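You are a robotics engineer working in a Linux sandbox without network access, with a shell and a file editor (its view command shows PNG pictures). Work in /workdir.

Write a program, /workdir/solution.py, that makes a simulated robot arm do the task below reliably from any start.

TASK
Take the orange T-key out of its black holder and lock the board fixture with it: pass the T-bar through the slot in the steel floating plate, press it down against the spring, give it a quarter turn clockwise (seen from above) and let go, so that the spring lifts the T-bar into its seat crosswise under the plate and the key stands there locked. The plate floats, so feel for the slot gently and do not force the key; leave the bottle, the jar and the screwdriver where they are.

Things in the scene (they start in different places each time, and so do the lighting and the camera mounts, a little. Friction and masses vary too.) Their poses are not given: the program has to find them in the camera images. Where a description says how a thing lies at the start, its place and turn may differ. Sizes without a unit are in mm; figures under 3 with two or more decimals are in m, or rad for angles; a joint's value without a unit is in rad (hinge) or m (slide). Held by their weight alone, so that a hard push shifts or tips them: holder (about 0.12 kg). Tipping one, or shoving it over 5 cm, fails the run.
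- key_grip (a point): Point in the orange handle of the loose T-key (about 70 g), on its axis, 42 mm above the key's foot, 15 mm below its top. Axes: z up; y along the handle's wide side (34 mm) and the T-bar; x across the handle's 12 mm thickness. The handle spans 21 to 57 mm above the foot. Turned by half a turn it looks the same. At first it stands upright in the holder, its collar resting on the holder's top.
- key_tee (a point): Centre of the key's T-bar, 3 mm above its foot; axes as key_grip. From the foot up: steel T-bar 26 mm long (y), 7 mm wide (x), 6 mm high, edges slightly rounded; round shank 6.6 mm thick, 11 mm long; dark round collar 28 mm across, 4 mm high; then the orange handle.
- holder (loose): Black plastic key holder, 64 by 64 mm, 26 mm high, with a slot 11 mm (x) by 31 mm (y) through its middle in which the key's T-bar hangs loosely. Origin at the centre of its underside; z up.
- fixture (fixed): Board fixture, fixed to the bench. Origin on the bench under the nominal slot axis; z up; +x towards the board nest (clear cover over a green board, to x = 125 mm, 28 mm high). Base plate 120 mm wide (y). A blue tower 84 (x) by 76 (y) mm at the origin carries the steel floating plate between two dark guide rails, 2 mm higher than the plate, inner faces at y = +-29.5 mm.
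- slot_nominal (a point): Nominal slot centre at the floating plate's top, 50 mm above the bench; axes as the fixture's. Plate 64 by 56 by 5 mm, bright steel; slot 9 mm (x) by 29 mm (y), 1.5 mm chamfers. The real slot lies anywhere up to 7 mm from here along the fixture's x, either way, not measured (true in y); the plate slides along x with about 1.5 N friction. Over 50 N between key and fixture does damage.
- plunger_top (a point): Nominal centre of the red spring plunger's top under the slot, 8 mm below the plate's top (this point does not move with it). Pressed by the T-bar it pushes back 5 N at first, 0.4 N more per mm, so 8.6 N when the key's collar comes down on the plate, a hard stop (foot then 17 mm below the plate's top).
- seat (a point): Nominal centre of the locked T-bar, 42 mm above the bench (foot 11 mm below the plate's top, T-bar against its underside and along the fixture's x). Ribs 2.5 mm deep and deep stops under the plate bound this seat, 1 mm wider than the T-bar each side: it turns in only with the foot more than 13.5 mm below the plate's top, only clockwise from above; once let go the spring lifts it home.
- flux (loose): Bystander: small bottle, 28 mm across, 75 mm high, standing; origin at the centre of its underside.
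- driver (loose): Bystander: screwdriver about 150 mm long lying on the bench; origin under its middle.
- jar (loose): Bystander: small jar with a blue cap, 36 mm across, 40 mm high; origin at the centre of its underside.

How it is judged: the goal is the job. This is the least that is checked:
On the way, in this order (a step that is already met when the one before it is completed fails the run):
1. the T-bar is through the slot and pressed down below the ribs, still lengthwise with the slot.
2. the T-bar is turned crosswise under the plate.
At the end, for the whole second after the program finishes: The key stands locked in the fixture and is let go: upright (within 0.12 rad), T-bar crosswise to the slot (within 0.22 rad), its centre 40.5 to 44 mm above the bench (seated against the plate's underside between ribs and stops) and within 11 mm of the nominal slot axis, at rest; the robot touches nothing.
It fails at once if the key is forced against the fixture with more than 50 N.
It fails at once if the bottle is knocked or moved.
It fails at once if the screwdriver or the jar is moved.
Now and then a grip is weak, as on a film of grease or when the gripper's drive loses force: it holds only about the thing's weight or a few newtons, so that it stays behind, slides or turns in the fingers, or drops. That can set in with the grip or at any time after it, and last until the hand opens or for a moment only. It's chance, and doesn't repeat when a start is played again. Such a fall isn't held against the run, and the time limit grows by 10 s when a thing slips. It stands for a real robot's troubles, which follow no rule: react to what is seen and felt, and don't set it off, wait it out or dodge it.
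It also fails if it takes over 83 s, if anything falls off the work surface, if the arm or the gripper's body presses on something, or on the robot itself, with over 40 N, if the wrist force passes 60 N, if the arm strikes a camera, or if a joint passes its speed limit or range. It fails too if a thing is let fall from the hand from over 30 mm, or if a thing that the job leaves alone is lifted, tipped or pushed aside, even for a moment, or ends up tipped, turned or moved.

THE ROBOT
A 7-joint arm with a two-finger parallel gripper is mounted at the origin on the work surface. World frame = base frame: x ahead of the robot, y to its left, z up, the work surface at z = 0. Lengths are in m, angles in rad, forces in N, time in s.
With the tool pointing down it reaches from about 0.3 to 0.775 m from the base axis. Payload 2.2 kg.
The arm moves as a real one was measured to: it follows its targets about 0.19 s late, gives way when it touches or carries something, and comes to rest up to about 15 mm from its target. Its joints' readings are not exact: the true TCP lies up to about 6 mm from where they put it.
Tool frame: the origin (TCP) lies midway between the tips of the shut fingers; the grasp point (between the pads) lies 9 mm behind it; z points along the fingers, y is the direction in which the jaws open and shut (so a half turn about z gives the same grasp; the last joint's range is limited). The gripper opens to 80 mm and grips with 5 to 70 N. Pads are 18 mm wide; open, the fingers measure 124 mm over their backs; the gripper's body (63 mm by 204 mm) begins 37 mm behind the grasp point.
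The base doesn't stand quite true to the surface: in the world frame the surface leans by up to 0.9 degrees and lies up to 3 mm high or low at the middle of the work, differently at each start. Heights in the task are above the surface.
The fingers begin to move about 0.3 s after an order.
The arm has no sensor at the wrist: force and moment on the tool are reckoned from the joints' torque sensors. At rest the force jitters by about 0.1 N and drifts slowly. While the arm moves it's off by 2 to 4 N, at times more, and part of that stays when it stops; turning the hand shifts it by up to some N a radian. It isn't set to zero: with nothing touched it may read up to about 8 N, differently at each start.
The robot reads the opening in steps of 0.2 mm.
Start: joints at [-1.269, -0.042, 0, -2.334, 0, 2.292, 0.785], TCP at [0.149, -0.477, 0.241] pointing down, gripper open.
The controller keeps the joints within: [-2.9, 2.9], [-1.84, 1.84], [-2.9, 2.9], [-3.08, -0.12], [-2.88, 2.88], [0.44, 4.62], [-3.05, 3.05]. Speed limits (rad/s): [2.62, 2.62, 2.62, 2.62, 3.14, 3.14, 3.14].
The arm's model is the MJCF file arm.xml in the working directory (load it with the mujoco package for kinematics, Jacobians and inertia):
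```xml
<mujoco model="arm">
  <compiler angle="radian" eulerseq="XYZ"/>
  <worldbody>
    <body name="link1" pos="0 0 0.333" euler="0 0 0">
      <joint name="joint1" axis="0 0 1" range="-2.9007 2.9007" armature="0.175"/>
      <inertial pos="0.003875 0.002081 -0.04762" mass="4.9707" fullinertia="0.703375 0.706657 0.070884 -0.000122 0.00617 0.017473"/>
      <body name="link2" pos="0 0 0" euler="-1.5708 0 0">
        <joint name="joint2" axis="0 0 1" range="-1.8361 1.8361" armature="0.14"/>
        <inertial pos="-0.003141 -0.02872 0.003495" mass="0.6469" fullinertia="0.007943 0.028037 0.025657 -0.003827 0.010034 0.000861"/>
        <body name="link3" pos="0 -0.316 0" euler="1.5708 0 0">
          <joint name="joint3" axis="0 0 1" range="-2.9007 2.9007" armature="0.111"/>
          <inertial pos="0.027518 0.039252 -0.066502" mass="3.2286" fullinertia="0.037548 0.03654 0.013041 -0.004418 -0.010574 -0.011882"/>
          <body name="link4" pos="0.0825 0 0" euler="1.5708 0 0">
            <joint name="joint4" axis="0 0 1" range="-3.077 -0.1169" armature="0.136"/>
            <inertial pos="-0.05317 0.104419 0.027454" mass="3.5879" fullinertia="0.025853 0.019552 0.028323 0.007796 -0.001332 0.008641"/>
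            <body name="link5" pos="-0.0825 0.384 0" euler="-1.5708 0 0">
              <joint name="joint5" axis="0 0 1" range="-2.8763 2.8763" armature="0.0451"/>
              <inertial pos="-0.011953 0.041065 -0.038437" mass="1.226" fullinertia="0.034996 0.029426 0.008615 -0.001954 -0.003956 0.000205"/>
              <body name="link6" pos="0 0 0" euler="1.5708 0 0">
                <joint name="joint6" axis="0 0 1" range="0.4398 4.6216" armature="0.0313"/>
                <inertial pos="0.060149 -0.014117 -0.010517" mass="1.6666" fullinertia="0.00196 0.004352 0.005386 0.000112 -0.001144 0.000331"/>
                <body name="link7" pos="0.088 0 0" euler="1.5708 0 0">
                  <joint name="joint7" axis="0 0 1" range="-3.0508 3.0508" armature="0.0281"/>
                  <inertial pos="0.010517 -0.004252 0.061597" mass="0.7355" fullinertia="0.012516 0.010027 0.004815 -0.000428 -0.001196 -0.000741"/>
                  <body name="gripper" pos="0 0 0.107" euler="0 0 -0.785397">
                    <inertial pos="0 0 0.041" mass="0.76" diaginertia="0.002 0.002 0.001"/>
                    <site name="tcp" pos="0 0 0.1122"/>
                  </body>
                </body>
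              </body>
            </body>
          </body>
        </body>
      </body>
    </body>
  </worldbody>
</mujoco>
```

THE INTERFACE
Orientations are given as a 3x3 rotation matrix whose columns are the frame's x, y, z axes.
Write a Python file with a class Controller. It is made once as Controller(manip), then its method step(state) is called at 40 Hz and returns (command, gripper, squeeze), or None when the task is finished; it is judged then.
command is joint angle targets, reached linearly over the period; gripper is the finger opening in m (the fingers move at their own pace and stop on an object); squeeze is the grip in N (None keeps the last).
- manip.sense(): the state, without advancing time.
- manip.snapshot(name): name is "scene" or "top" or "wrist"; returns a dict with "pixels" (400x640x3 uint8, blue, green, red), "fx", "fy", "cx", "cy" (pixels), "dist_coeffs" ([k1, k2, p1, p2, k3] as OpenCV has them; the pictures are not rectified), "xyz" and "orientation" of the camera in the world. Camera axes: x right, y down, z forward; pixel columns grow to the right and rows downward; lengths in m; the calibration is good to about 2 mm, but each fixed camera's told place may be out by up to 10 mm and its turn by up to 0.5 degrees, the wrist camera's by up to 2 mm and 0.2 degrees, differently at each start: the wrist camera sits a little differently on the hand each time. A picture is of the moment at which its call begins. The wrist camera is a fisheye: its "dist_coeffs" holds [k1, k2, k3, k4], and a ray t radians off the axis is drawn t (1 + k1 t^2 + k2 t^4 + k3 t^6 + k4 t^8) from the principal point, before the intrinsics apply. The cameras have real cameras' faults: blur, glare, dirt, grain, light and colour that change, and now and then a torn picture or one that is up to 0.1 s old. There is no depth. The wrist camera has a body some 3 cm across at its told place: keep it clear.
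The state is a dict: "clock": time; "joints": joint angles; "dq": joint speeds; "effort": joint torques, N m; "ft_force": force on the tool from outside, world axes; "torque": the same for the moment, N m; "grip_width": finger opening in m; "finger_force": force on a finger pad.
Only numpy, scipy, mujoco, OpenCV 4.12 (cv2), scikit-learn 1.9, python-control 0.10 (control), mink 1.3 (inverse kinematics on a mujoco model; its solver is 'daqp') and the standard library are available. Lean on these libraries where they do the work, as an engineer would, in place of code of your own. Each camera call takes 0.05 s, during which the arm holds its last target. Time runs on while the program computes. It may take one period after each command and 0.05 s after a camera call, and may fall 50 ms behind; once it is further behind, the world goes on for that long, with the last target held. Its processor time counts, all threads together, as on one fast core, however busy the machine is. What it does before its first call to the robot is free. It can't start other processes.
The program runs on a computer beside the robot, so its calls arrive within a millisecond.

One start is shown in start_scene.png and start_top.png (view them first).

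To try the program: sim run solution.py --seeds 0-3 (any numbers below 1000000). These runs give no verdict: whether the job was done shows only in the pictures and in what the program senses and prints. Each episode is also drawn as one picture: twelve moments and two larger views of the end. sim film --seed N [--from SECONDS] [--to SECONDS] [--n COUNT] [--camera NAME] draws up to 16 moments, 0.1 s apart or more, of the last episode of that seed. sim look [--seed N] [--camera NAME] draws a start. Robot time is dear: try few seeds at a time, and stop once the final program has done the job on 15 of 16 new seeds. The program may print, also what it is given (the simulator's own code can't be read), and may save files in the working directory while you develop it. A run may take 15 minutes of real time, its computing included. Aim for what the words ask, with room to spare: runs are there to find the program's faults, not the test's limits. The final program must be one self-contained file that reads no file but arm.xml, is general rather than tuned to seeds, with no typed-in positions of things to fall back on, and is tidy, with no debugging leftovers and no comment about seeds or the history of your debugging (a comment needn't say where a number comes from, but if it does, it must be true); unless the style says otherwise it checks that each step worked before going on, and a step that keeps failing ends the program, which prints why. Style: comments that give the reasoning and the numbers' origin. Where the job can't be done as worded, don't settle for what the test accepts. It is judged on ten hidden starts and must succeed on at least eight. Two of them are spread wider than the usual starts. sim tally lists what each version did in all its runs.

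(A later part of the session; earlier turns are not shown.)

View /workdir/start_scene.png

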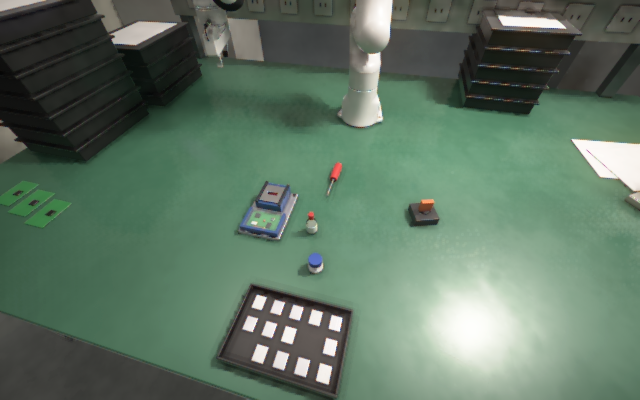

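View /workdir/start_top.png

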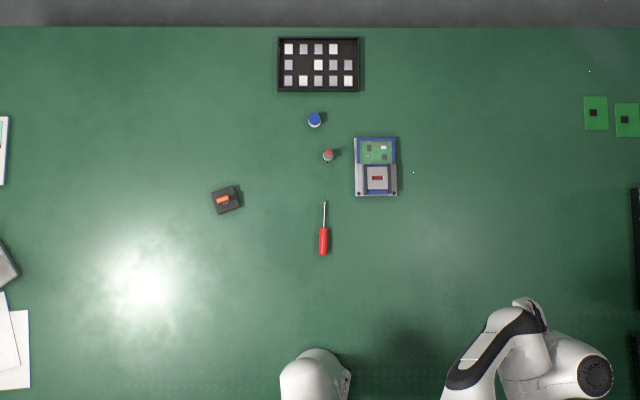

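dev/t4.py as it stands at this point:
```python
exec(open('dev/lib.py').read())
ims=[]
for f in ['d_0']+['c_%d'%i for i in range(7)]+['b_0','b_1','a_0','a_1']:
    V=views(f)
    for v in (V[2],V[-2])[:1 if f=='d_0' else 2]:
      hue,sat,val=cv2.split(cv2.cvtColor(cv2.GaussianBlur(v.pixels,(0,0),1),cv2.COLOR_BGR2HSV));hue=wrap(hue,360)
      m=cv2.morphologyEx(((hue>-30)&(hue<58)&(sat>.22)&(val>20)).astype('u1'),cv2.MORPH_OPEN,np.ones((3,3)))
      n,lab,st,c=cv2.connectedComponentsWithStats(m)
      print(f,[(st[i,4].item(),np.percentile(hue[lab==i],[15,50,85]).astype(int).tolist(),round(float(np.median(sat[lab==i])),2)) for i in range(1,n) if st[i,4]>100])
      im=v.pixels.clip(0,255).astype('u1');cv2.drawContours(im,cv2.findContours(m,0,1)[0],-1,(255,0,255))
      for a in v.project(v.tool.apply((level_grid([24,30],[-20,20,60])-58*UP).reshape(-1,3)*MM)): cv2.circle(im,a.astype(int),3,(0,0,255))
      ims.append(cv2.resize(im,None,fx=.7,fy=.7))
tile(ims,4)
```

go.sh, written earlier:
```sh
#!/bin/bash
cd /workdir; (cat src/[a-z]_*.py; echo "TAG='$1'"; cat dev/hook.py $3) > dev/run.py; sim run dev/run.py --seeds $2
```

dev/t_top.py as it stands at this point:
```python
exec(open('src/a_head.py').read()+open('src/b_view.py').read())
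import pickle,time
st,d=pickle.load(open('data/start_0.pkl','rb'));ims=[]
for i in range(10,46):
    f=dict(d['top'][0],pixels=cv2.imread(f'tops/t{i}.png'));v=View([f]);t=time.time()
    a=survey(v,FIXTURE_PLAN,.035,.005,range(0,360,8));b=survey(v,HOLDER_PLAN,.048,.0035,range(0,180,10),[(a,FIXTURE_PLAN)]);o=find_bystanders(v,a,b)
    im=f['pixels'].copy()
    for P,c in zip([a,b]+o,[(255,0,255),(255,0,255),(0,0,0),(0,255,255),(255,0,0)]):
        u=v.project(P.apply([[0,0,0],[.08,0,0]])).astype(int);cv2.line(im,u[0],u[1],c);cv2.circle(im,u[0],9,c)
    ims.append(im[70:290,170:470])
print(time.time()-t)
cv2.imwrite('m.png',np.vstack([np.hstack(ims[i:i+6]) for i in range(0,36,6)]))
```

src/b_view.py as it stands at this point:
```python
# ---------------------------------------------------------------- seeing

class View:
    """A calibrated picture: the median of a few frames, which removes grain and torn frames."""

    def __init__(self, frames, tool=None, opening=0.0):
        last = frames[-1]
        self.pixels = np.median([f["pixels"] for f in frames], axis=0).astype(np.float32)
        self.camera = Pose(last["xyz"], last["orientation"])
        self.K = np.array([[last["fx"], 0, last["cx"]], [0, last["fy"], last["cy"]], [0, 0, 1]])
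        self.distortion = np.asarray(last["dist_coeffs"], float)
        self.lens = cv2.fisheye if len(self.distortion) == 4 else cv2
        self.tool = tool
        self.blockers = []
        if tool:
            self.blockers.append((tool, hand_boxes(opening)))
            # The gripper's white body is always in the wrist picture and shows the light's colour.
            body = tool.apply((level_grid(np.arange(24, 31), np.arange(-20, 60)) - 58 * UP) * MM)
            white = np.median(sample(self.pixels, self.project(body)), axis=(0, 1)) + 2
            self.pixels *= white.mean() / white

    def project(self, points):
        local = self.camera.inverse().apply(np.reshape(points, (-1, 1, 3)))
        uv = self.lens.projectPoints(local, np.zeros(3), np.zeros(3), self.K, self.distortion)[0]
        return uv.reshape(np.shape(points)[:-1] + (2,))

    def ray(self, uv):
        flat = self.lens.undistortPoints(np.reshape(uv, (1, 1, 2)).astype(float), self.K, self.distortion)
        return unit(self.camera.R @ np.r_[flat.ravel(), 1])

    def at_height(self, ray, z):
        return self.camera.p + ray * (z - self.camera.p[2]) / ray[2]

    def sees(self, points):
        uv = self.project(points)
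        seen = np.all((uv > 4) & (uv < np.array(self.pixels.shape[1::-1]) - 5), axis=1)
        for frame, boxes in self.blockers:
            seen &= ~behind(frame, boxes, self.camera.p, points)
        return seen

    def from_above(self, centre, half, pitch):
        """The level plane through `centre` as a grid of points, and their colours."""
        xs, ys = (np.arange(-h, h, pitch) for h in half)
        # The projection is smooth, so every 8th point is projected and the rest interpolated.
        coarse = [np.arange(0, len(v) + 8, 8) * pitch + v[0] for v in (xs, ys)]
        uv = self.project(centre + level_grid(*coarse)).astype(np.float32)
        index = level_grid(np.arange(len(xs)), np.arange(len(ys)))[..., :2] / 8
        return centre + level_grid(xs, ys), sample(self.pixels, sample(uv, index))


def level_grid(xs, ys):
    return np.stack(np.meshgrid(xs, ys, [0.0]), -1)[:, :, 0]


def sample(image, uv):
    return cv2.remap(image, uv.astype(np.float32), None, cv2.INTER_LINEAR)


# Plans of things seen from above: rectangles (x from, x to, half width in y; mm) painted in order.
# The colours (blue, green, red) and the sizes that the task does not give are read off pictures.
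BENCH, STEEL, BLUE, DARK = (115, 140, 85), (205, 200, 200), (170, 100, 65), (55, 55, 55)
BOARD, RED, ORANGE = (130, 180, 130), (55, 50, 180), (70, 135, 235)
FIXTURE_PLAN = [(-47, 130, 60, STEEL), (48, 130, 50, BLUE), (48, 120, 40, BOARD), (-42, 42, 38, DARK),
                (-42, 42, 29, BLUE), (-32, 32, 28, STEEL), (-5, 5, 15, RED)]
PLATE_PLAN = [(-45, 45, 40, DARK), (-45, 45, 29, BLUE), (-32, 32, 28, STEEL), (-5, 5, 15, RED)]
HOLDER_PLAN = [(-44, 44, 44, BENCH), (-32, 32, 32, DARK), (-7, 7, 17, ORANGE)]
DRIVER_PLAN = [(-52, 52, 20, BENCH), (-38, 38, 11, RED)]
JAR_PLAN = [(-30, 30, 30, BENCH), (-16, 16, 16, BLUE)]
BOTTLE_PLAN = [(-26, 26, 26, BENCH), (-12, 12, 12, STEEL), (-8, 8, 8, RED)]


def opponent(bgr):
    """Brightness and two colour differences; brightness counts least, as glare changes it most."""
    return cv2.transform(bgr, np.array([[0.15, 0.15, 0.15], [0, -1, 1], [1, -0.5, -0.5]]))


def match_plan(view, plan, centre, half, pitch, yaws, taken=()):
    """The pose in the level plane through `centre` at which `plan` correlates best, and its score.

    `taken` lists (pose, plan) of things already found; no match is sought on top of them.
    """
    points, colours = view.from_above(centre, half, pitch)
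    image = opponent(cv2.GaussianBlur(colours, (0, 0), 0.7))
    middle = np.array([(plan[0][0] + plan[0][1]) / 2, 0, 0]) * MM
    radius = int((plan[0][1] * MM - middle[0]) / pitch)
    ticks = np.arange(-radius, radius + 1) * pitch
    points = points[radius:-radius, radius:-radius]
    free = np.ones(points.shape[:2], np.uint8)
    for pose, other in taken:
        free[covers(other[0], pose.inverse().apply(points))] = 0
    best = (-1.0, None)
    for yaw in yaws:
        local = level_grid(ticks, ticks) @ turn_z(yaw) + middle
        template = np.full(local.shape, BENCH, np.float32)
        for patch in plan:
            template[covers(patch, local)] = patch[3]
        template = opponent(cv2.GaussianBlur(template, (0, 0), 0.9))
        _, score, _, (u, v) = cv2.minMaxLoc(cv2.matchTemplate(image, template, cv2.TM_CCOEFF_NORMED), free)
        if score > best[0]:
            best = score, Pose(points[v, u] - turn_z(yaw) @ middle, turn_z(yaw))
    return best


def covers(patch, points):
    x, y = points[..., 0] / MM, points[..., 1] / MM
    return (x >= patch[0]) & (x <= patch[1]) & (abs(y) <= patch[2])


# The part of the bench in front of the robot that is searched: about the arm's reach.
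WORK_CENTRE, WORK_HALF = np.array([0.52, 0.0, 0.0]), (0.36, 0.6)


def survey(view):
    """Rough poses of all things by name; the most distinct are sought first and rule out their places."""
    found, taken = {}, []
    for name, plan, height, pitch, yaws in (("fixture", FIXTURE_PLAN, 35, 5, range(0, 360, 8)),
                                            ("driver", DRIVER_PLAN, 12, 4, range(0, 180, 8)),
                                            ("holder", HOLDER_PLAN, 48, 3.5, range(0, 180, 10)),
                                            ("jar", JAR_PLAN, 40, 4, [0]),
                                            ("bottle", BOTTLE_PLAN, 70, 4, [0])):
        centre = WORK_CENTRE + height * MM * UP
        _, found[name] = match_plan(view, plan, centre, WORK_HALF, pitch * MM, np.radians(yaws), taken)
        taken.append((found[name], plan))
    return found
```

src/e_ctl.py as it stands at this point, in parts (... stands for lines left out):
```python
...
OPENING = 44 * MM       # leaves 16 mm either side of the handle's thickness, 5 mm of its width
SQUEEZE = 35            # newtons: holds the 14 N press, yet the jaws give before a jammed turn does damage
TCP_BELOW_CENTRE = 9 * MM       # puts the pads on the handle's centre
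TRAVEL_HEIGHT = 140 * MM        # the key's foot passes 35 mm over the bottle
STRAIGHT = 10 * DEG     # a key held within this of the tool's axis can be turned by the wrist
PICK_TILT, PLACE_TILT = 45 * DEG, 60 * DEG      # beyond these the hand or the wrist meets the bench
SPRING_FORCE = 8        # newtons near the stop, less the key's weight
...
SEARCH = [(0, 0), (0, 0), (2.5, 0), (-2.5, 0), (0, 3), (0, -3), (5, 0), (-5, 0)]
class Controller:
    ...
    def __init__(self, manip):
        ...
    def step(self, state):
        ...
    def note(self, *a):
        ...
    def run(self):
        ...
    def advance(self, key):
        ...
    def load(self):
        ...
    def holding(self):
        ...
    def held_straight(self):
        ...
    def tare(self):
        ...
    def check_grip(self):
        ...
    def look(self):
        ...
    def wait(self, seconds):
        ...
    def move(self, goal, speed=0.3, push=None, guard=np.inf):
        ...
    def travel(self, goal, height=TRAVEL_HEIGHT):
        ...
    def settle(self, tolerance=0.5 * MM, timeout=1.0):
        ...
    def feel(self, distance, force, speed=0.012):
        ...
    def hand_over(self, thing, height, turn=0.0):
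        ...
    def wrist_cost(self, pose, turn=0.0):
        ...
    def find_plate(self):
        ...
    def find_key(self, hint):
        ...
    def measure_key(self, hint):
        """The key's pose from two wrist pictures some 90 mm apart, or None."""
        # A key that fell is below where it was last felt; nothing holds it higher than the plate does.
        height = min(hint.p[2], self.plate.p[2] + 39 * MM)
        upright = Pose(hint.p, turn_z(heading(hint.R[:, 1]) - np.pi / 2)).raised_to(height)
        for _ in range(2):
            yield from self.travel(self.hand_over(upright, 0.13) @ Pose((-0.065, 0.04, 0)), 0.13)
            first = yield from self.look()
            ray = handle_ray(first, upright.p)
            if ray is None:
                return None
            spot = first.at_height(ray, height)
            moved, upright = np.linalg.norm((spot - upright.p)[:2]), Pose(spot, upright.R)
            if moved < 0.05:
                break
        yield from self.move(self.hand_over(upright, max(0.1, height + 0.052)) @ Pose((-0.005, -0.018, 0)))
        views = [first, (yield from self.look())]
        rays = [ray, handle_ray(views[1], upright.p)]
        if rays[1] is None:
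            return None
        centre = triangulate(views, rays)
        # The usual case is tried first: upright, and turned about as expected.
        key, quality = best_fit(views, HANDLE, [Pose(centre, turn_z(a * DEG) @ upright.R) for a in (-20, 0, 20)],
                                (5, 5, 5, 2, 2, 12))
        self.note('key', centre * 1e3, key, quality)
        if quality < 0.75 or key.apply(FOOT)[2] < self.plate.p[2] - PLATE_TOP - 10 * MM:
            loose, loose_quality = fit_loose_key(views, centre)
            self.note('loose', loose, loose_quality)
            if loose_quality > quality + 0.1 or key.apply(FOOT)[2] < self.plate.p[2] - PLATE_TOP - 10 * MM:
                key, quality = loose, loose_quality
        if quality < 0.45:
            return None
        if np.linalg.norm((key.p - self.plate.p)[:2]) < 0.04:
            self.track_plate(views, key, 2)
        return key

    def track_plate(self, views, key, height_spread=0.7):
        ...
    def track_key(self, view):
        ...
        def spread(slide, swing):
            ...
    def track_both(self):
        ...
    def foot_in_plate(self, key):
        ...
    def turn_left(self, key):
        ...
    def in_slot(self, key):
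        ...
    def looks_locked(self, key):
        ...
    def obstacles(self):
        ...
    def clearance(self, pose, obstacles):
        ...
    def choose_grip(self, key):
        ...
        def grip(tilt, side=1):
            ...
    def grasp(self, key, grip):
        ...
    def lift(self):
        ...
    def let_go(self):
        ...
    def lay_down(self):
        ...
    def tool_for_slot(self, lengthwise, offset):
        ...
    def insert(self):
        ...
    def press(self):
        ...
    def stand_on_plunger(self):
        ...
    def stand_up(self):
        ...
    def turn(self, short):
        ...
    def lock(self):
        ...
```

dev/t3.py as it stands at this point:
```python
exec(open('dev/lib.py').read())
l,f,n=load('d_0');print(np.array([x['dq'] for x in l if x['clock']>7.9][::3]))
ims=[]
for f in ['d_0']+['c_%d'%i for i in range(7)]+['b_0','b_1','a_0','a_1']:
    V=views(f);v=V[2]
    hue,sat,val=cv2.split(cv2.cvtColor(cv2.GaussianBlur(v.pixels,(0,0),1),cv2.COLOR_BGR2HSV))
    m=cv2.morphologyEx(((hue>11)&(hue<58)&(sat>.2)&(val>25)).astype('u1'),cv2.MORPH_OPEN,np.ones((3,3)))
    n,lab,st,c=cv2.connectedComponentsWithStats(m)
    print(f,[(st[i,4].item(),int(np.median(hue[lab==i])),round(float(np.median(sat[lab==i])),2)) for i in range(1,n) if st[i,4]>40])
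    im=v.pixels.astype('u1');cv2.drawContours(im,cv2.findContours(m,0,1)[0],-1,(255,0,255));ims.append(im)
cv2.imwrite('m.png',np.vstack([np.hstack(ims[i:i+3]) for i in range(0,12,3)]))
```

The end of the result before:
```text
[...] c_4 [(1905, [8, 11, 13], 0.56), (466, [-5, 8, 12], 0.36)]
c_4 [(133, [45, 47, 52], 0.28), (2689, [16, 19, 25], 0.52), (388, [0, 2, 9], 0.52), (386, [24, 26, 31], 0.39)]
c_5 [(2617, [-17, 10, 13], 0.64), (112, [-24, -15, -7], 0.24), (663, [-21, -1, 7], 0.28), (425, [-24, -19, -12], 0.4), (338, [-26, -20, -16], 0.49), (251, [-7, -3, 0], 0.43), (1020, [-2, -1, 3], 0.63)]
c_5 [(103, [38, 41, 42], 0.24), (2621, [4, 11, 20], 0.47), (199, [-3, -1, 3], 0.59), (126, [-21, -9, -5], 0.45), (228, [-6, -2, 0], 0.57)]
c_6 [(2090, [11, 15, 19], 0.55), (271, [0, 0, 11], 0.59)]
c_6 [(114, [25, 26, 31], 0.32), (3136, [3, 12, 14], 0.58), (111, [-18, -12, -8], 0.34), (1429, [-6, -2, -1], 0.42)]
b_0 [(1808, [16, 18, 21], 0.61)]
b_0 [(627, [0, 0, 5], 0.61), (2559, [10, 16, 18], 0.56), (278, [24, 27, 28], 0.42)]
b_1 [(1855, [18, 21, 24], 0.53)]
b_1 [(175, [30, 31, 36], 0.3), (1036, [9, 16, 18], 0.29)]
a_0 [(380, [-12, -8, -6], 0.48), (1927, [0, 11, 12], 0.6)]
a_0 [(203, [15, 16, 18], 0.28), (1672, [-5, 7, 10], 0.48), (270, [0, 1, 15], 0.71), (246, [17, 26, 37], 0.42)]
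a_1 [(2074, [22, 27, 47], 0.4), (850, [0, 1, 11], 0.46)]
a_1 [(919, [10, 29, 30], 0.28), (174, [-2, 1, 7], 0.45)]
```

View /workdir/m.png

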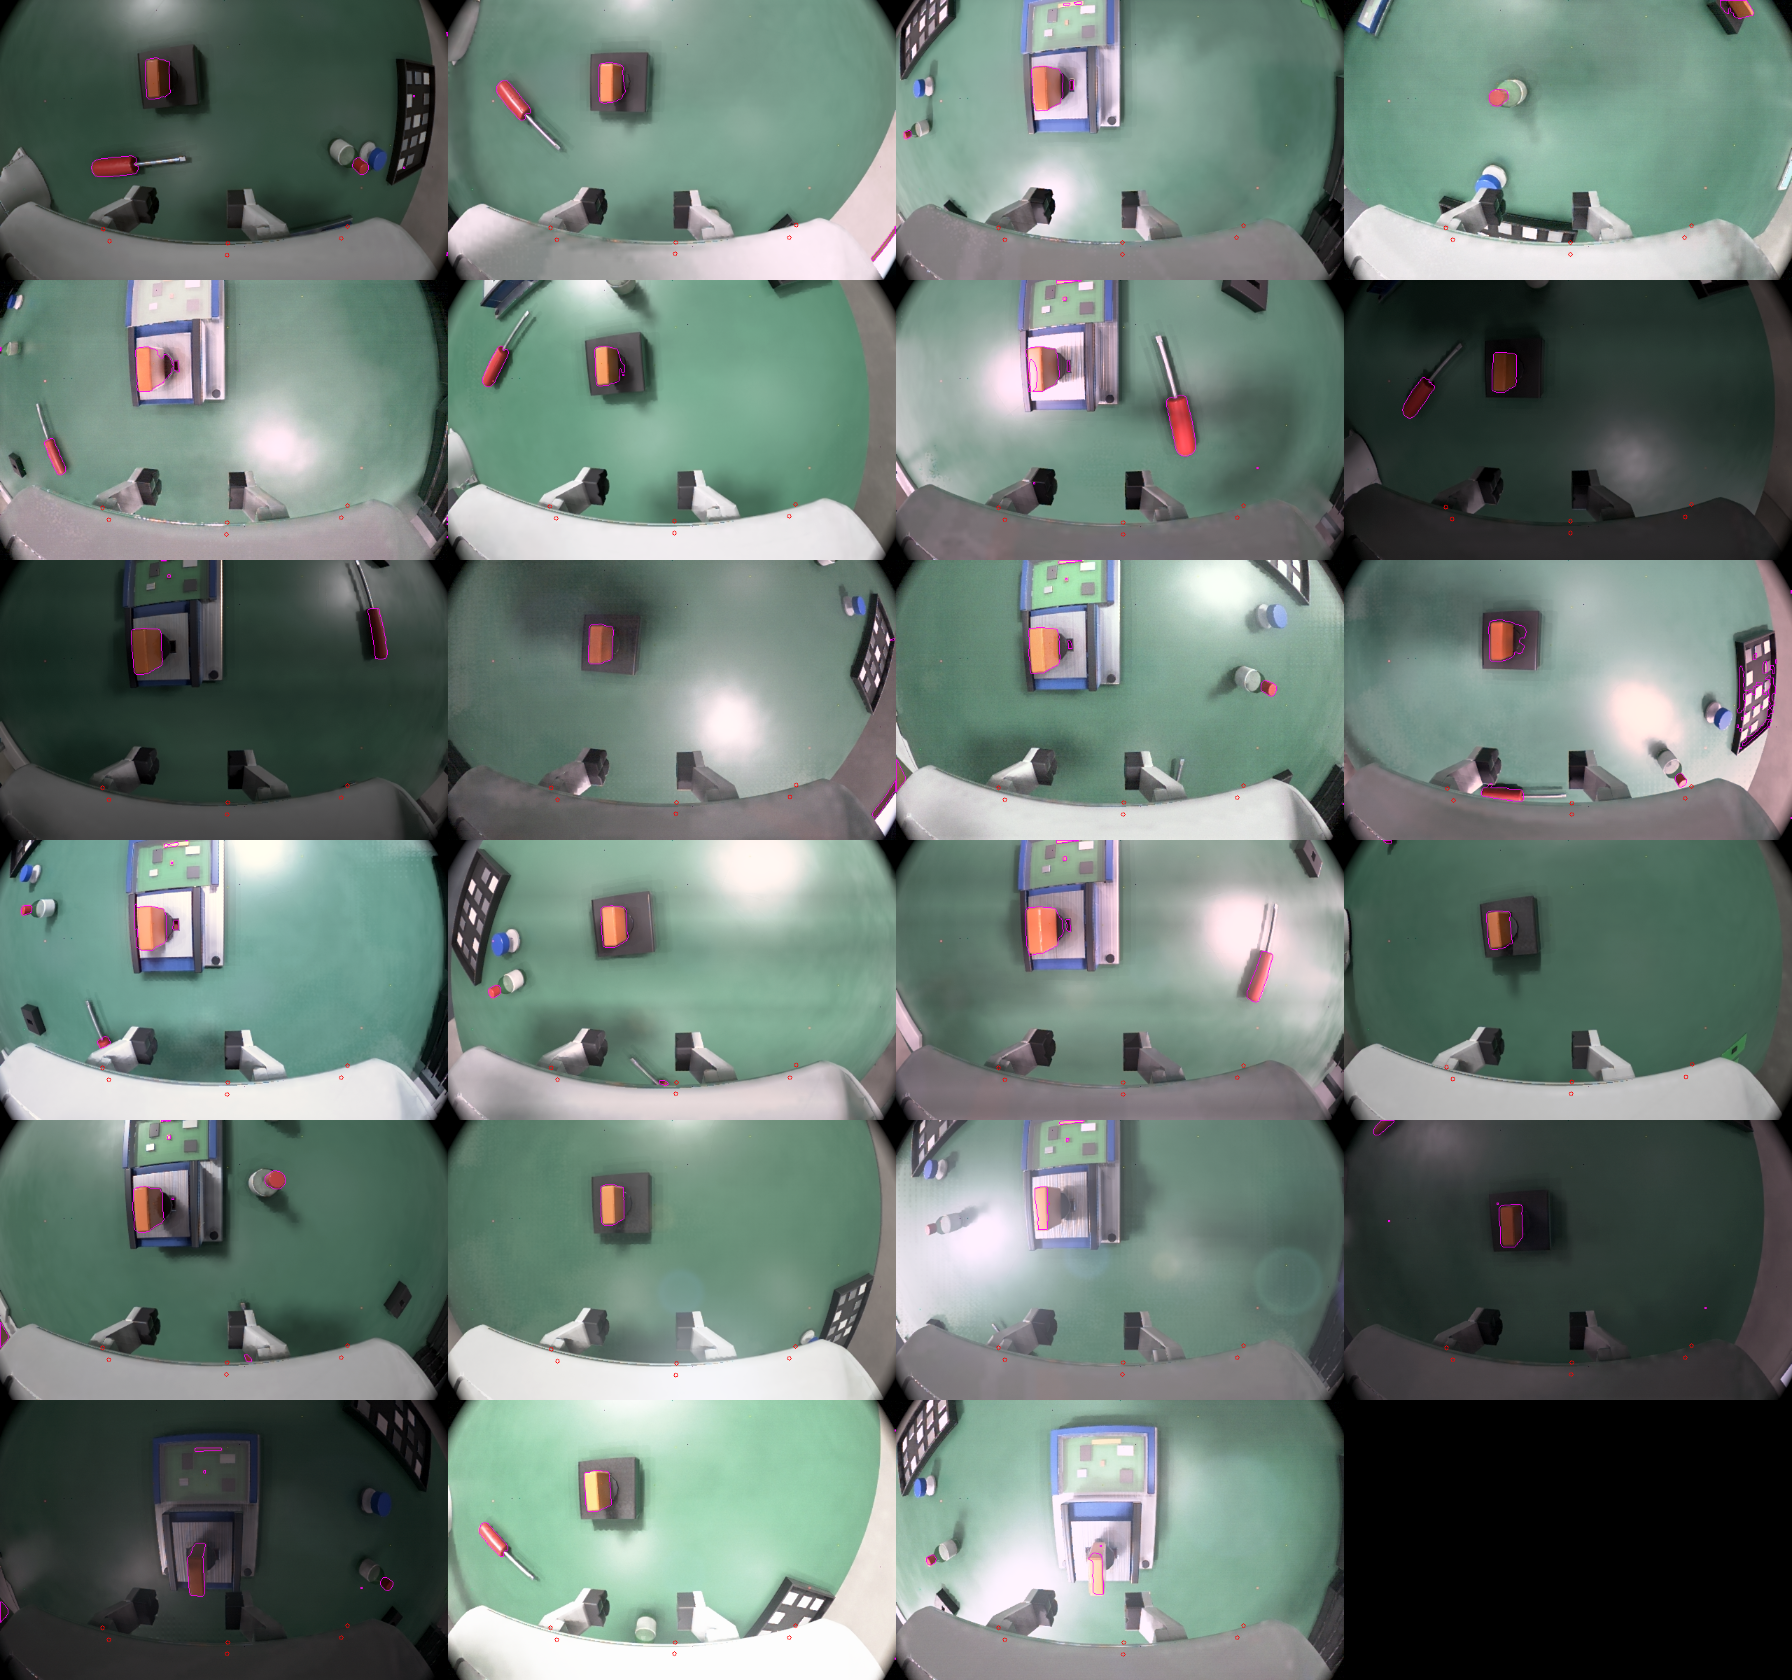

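```bash
cd /workdir; python - <<'E'
exec(open('dev/sub.py').read())
sub('src/b_view.py','''            # The gripper's white body is always in the wrist picture and shows the light's colour.
            body = tool.apply((level_grid(np.arange(24, 31), np.arange(-20, 60)) - 58 * UP) * MM)
            white = np.median(sample(self.pixels, self.project(body)), axis=(0, 1)) + 2
            self.pixels *= white.mean() / white
''','''            # The gripper's white body is always in the wrist picture and shows how warm the light is.
            # Its green is left out, as much of that is the bench's reflection.
            body = tool.apply((level_grid(np.arange(22, 28), np.arange(-20, 60)) - 62 * UP) * MM)
            blue, _, red = np.median(sample(self.pixels, self.project(body)), axis=(0, 1)) + 2
            self.pixels *= np.sqrt([red / blue, 1, blue / red])
''')
sub('src/c_fit.py','(hue > 9)','(hue > 8)')
sub('src/e_ctl.py','''        key, quality = best_fit(views, HANDLE, [Pose(centre, turn_z(a * DEG) @ upright.R) for a in (-20, 0, 20)],
                                (5, 5, 5, 2, 2, 12))
''','''        # The patch's middle lies above the handle's, by as much as its shaded sides fail to look orange.
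        guesses = [Pose(centre - drop * MM * UP, turn_z(a * DEG) @ upright.R) for a in (-20, 0, 20) for drop in (2, 9)]
        key, quality = best_fit(views, HANDLE, guesses, (5, 5, 5, 2, 2, 12))
''')
E
python dev/t4.py
cat > dev/drop.py <<'E'
_D=Controller
class Controller(_D):
    _t0=None;_n=0;_dl=None
    def lift(s):
        yield from super().lift()
        if s._t0 is None:
            s._t0=s.state['clock']+np.random.default_rng().uniform(DROP0,DROP1);print('drop at',s._t0)
    def step(s,st):
        r=super().step(st)
        if r and s._t0 and s._t0<st['clock']<s._t0+.2: r=(r[0],.02,r[2])
        return r
DROP0,DROP1=.6,1.8
E
dev/go.sh e 17 dev/drop.py
```

```text
d_0 [(1940, [18, 20, 23], 0.66), (1697, [1, 2, 12], 0.68), (416, [1, 3, 16], 0.68)]
c_0 [(1951, [17, 21, 23], 0.55), (1357, [0, 1, 9], 0.53), (300, [13, 20, 24], 0.37)]
c_0 [(2417, [11, 16, 19], 0.46), (111, [1, 5, 15], 0.47)]
c_1 [(938, [17, 21, 24], 0.64), (556, [0, 1, 12], 0.49)]
c_1 [(2333, [11, 17, 22], 0.44), (798, [1, 2, 13], 0.51)]
c_2 [(1108, [0, 0, 11], 0.64), (1961, [18, 23, 26], 0.56)]
c_2 [(128, [40, 42, 49], 0.33), (1964, [17, 19, 29], 0.35), (2539, [0, 0, 7], 0.65)]
c_3 [(1892, [19, 20, 22], 0.75), (1374, [-1, 0, 5], 0.75)]
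c_3 [(1308, [-2, 0, 2], 0.69), (2647, [18, 19, 20], 0.66)]
c_4 [(1868, [11, 13, 14], 0.54), (434, [-1, 11, 15], 0.34)]
c_4 [(129, [38, 39, 42], 0.27), (2718, [12, 16, 22], 0.52), (388, [-2, 0, 4], 0.53), (383, [19, 21, 25], 0.39)]
c_5 [(2104, [8, 14, 16], 0.64), (374, [5, 13, 19], 0.28), (302, [-23, -17, -10], 0.4), (273, [-25, -19, -15], 0.47), (229, [-3, 0, 4], 0.44), (988, [-1, 1, 9], 0.62)]
c_5 [(2591, [2, 10, 18], 0.45), (197, [-4, -2, 0], 0.59), (118, [-22, -12, -6], 0.48), (225, [-8, -4, -1], 0.58)]
c_6 [(2040, [13, 17, 21], 0.52), (263, [0, 0, 11], 0.57)]
c_6 [(105, [38, 40, 45], 0.31), (2883, [14, 16, 19], 0.58), (1309, [0, 1, 6], 0.39)]
b_0 [(1811, [15, 17, 20], 0.61)]
b_0 [(626, [-1, -1, 3], 0.62), (2563, [8, 15, 17], 0.56), (277, [22, 25, 26], 0.42)]
b_1 [(1856, [19, 22, 25], 0.53)]
b_1 [(160, [42, 44, 50], 0.29), (958, [18, 29, 31], 0.28)]
a_0 [(338, [-1, 0, 3], 0.43), (1868, [13, 17, 18], 0.6)]
a_0 [(198, [32, 34, 39], 0.27), (1544, [13, 16, 17], 0.49), (261, [0, 4, 24], 0.71), (202, [23, 31, 51], 0.46)]
a_1 [(2074, [22, 27, 47], 0.4), (850, [0, 1, 11], 0.46)]
a_1 [(172, [0, 4, 15], 0.44), (820, [23, 39, 42], 0.28)]
seed 17: ran (70.59 s, 2.07 s of it while the program computed)
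  peaks (forces smoothed over 0.04 s; joint_speed as a share of its limit): {'wrist_N': 13.3, 'joint_speed': 0.68}
  printed:
    data/e_0.pkl
    2.9 plate1 0.628 <[ 586.91 -227.54   48.82] [-6.09  0.16 -0.13]> 1
    4.2 plate2 <[ 587.25 -227.65   48.12] [-6.14  0.03 -0.39]> 0.9953
    8.2 key [439.04 114.58  52.91] <[439.37 114.39  49.98] [170.09   0.15  -0.59]> 0.8415
    11.2 closed <[-0.06 -0.19 -8.88] [-90.01  -0.15 179.41]> 0.01172 35
    11.2 held <[ 0.29 -0.51 -8.78] [-90.    -0.04 179.63]> 1
    12.1 track key <[ 0.2  -0.5  -8.69] [-90.    -0.04 179.8 ]> 1 1 0.2179
    drop at 13.478361399516366
    Setback: the key has left the fingers.
    19.0 key [478.18   0.12  11.32] <[467.44   1.17   0.76] [175.91   0.41   0.06]> 0.6228
    19.0 loose <[478.15   0.69  13.44] [130.15  71.76 136.8 ]> 0.9469
    19.0 tilt 48 103.5 9.924
    24.7 closed <[-4.44 -1.32 -5.14] [ 179.96  -55.49 -179.95]> 0.01172 34.99
    Setback: the fingers did not close on the handle.
    30.1 key [480.48   6.47  21.53] <[478.56  14.05   8.5 ] [ 7.53 -0.19 -0.14]> 0.1472
    30.1 loose <[481.38   6.95  17.41] [75.13 -0.5  89.61]> 0.9109
    30.1 tilt 48 89.61 7.263
    30.1 tilt 43 89.61 19.37
    36.8 closed <[-0.18  0.11 -8.7 ] [  89.98    0.03 -133.41]> 0.01172 34.99
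    36.8 held <[ 1.75 -0.36 -8.95] [  90.02    0.01 -133.64]> 0.9762
    37.9 track key <[ 1.84 -0.36 -8.86] [  90.03    0.02 -133.66]> 0.9762 0.9762 0.127
    38.4 slot rooms {0: np.float64(0.015024642677827145), 3.141592653589793: -1.0}
    44.0 track key <[ 2.34 -0.47 -9.39] [  90.      0.03 -133.58]> 1 1 0.7935
    45.0 track key <[ 2.48 -0.49 -9.49] [  89.99    0.02 -133.55]> 1 1 0.195
    45.0 track plate <[ 589.01 -229.33   49.24] [-6.23 -0.06 -0.27]> 0.9562 key in plate <[-2.05  1.65 47.52] [0.1  0.07 0.32]>
    48.6 track key <[ 2.43 -0.49 -9.47] [  89.99    0.02 -133.56]> 0.9302 0.9302 0.05933
    48.6 track plate <[ 588.99 -229.76   49.19] [-6.2  -0.12 -0.17]> 0.9947 key in plate <[ 0.63  0.21 30.81] [0.02 0.   0.14]>
    53.6 key [ 587.81 -227.74   83.53] <[ 587.89 -227.79   80.8 ] [-6.42  0.75  1.49]> 0.8939
    53.6 track plate <[ 587.35 -228.4    47.35] [-6.15 -0.1  -0.22]> 0.9784 key in plate <[ 0.52  0.54 33.45] [-0.27  0.85  1.71]>
    56.6 closed <[ 0.05 -0.21 -8.6 ] [  89.96   -0.76 -178.51]> 0.01172 34.91
    56.6 held <[ 0.38 -0.14 -8.58] [  90.06    0.16 -178.98]> 0.9866
    58.1 9 N [  1.18   1.62 -15.01] 8.017
    58.2 14 N [  1.19   1.58 -14.98] 8.157
    59.0 track key <[ 0.39 -0.11 -8.53] [  90.09    0.23 -179.55]> 0.9866 0.9866 0.3829
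    59.0 track plate <[ 587.34 -227.45   48.11] [-6.14 -0.08 -0.21]> 0.9926 key in plate <[ 1.1  -0.14 23.27] [-0.41 -0.28  0.62]>
    61.3 track key <[-0.05 -0.06 -8.5 ] [ 90.13   0.3  179.76]> 0.9599 0.9599 0.9161
    61.3 track plate <[ 587.22 -228.56   48.77] [-6.17 -0.09 -0.21]> 0.9873 key in plate <[ 0.13  0.77 22.66] [-78.03  -0.12  -0.26]>
    64.7 rise 6.395 True -1.822
    69.1 key [ 587.36 -228.75   81.29] <[ 586.98 -228.72   77.29] [-95.99  -0.29  -0.29]> 0.8644
    69.1 track plate <[ 588.11 -230.07   48.61] [-6.18 -0.09 -0.19]> 1 key in plate <[-1.22  1.13 28.69] [-89.81  -0.1   -0.38]>
    69.1 locked? 10.31 0.3906 0.1927
    The key is locked.
seed 17 drawn, picture: /workdir/pics/film_16_17.png
1 run
```

```bash
cd /workdir; cat > dev/t5.py <<'E'
exec(open('dev/lib.py').read())
V=views('e_0');ims=[]
for t,p,e in((19,[478.15,.69,13.44],[130.15,71.76,136.8]),(30.1,[481.38,6.95,17.41],[75.13,-.5,89.61])):
    vs=[v for v in V if v.t<t][-2:];k=Pose(np.array(p)*MM,Rotation.from_euler('ZYX',e,degrees=True).as_matrix())
    ims+=[draw(v,[HANDLE,COLLAR,T_BAR],k,4,70) for v in vs]
    ims+=[draw([v for v in V if v.t>t][0],[HANDLE,COLLAR,T_BAR],k,4,70)]
tile(ims,3)
E
python dev/t5.py; sim film --seed 17 --from 13 --to 28 --n 16
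```

View /workdir/m.png

View /workdir/pics/film_16_17.png

```text
picture: /workdir/pics/part_1_17.png
```

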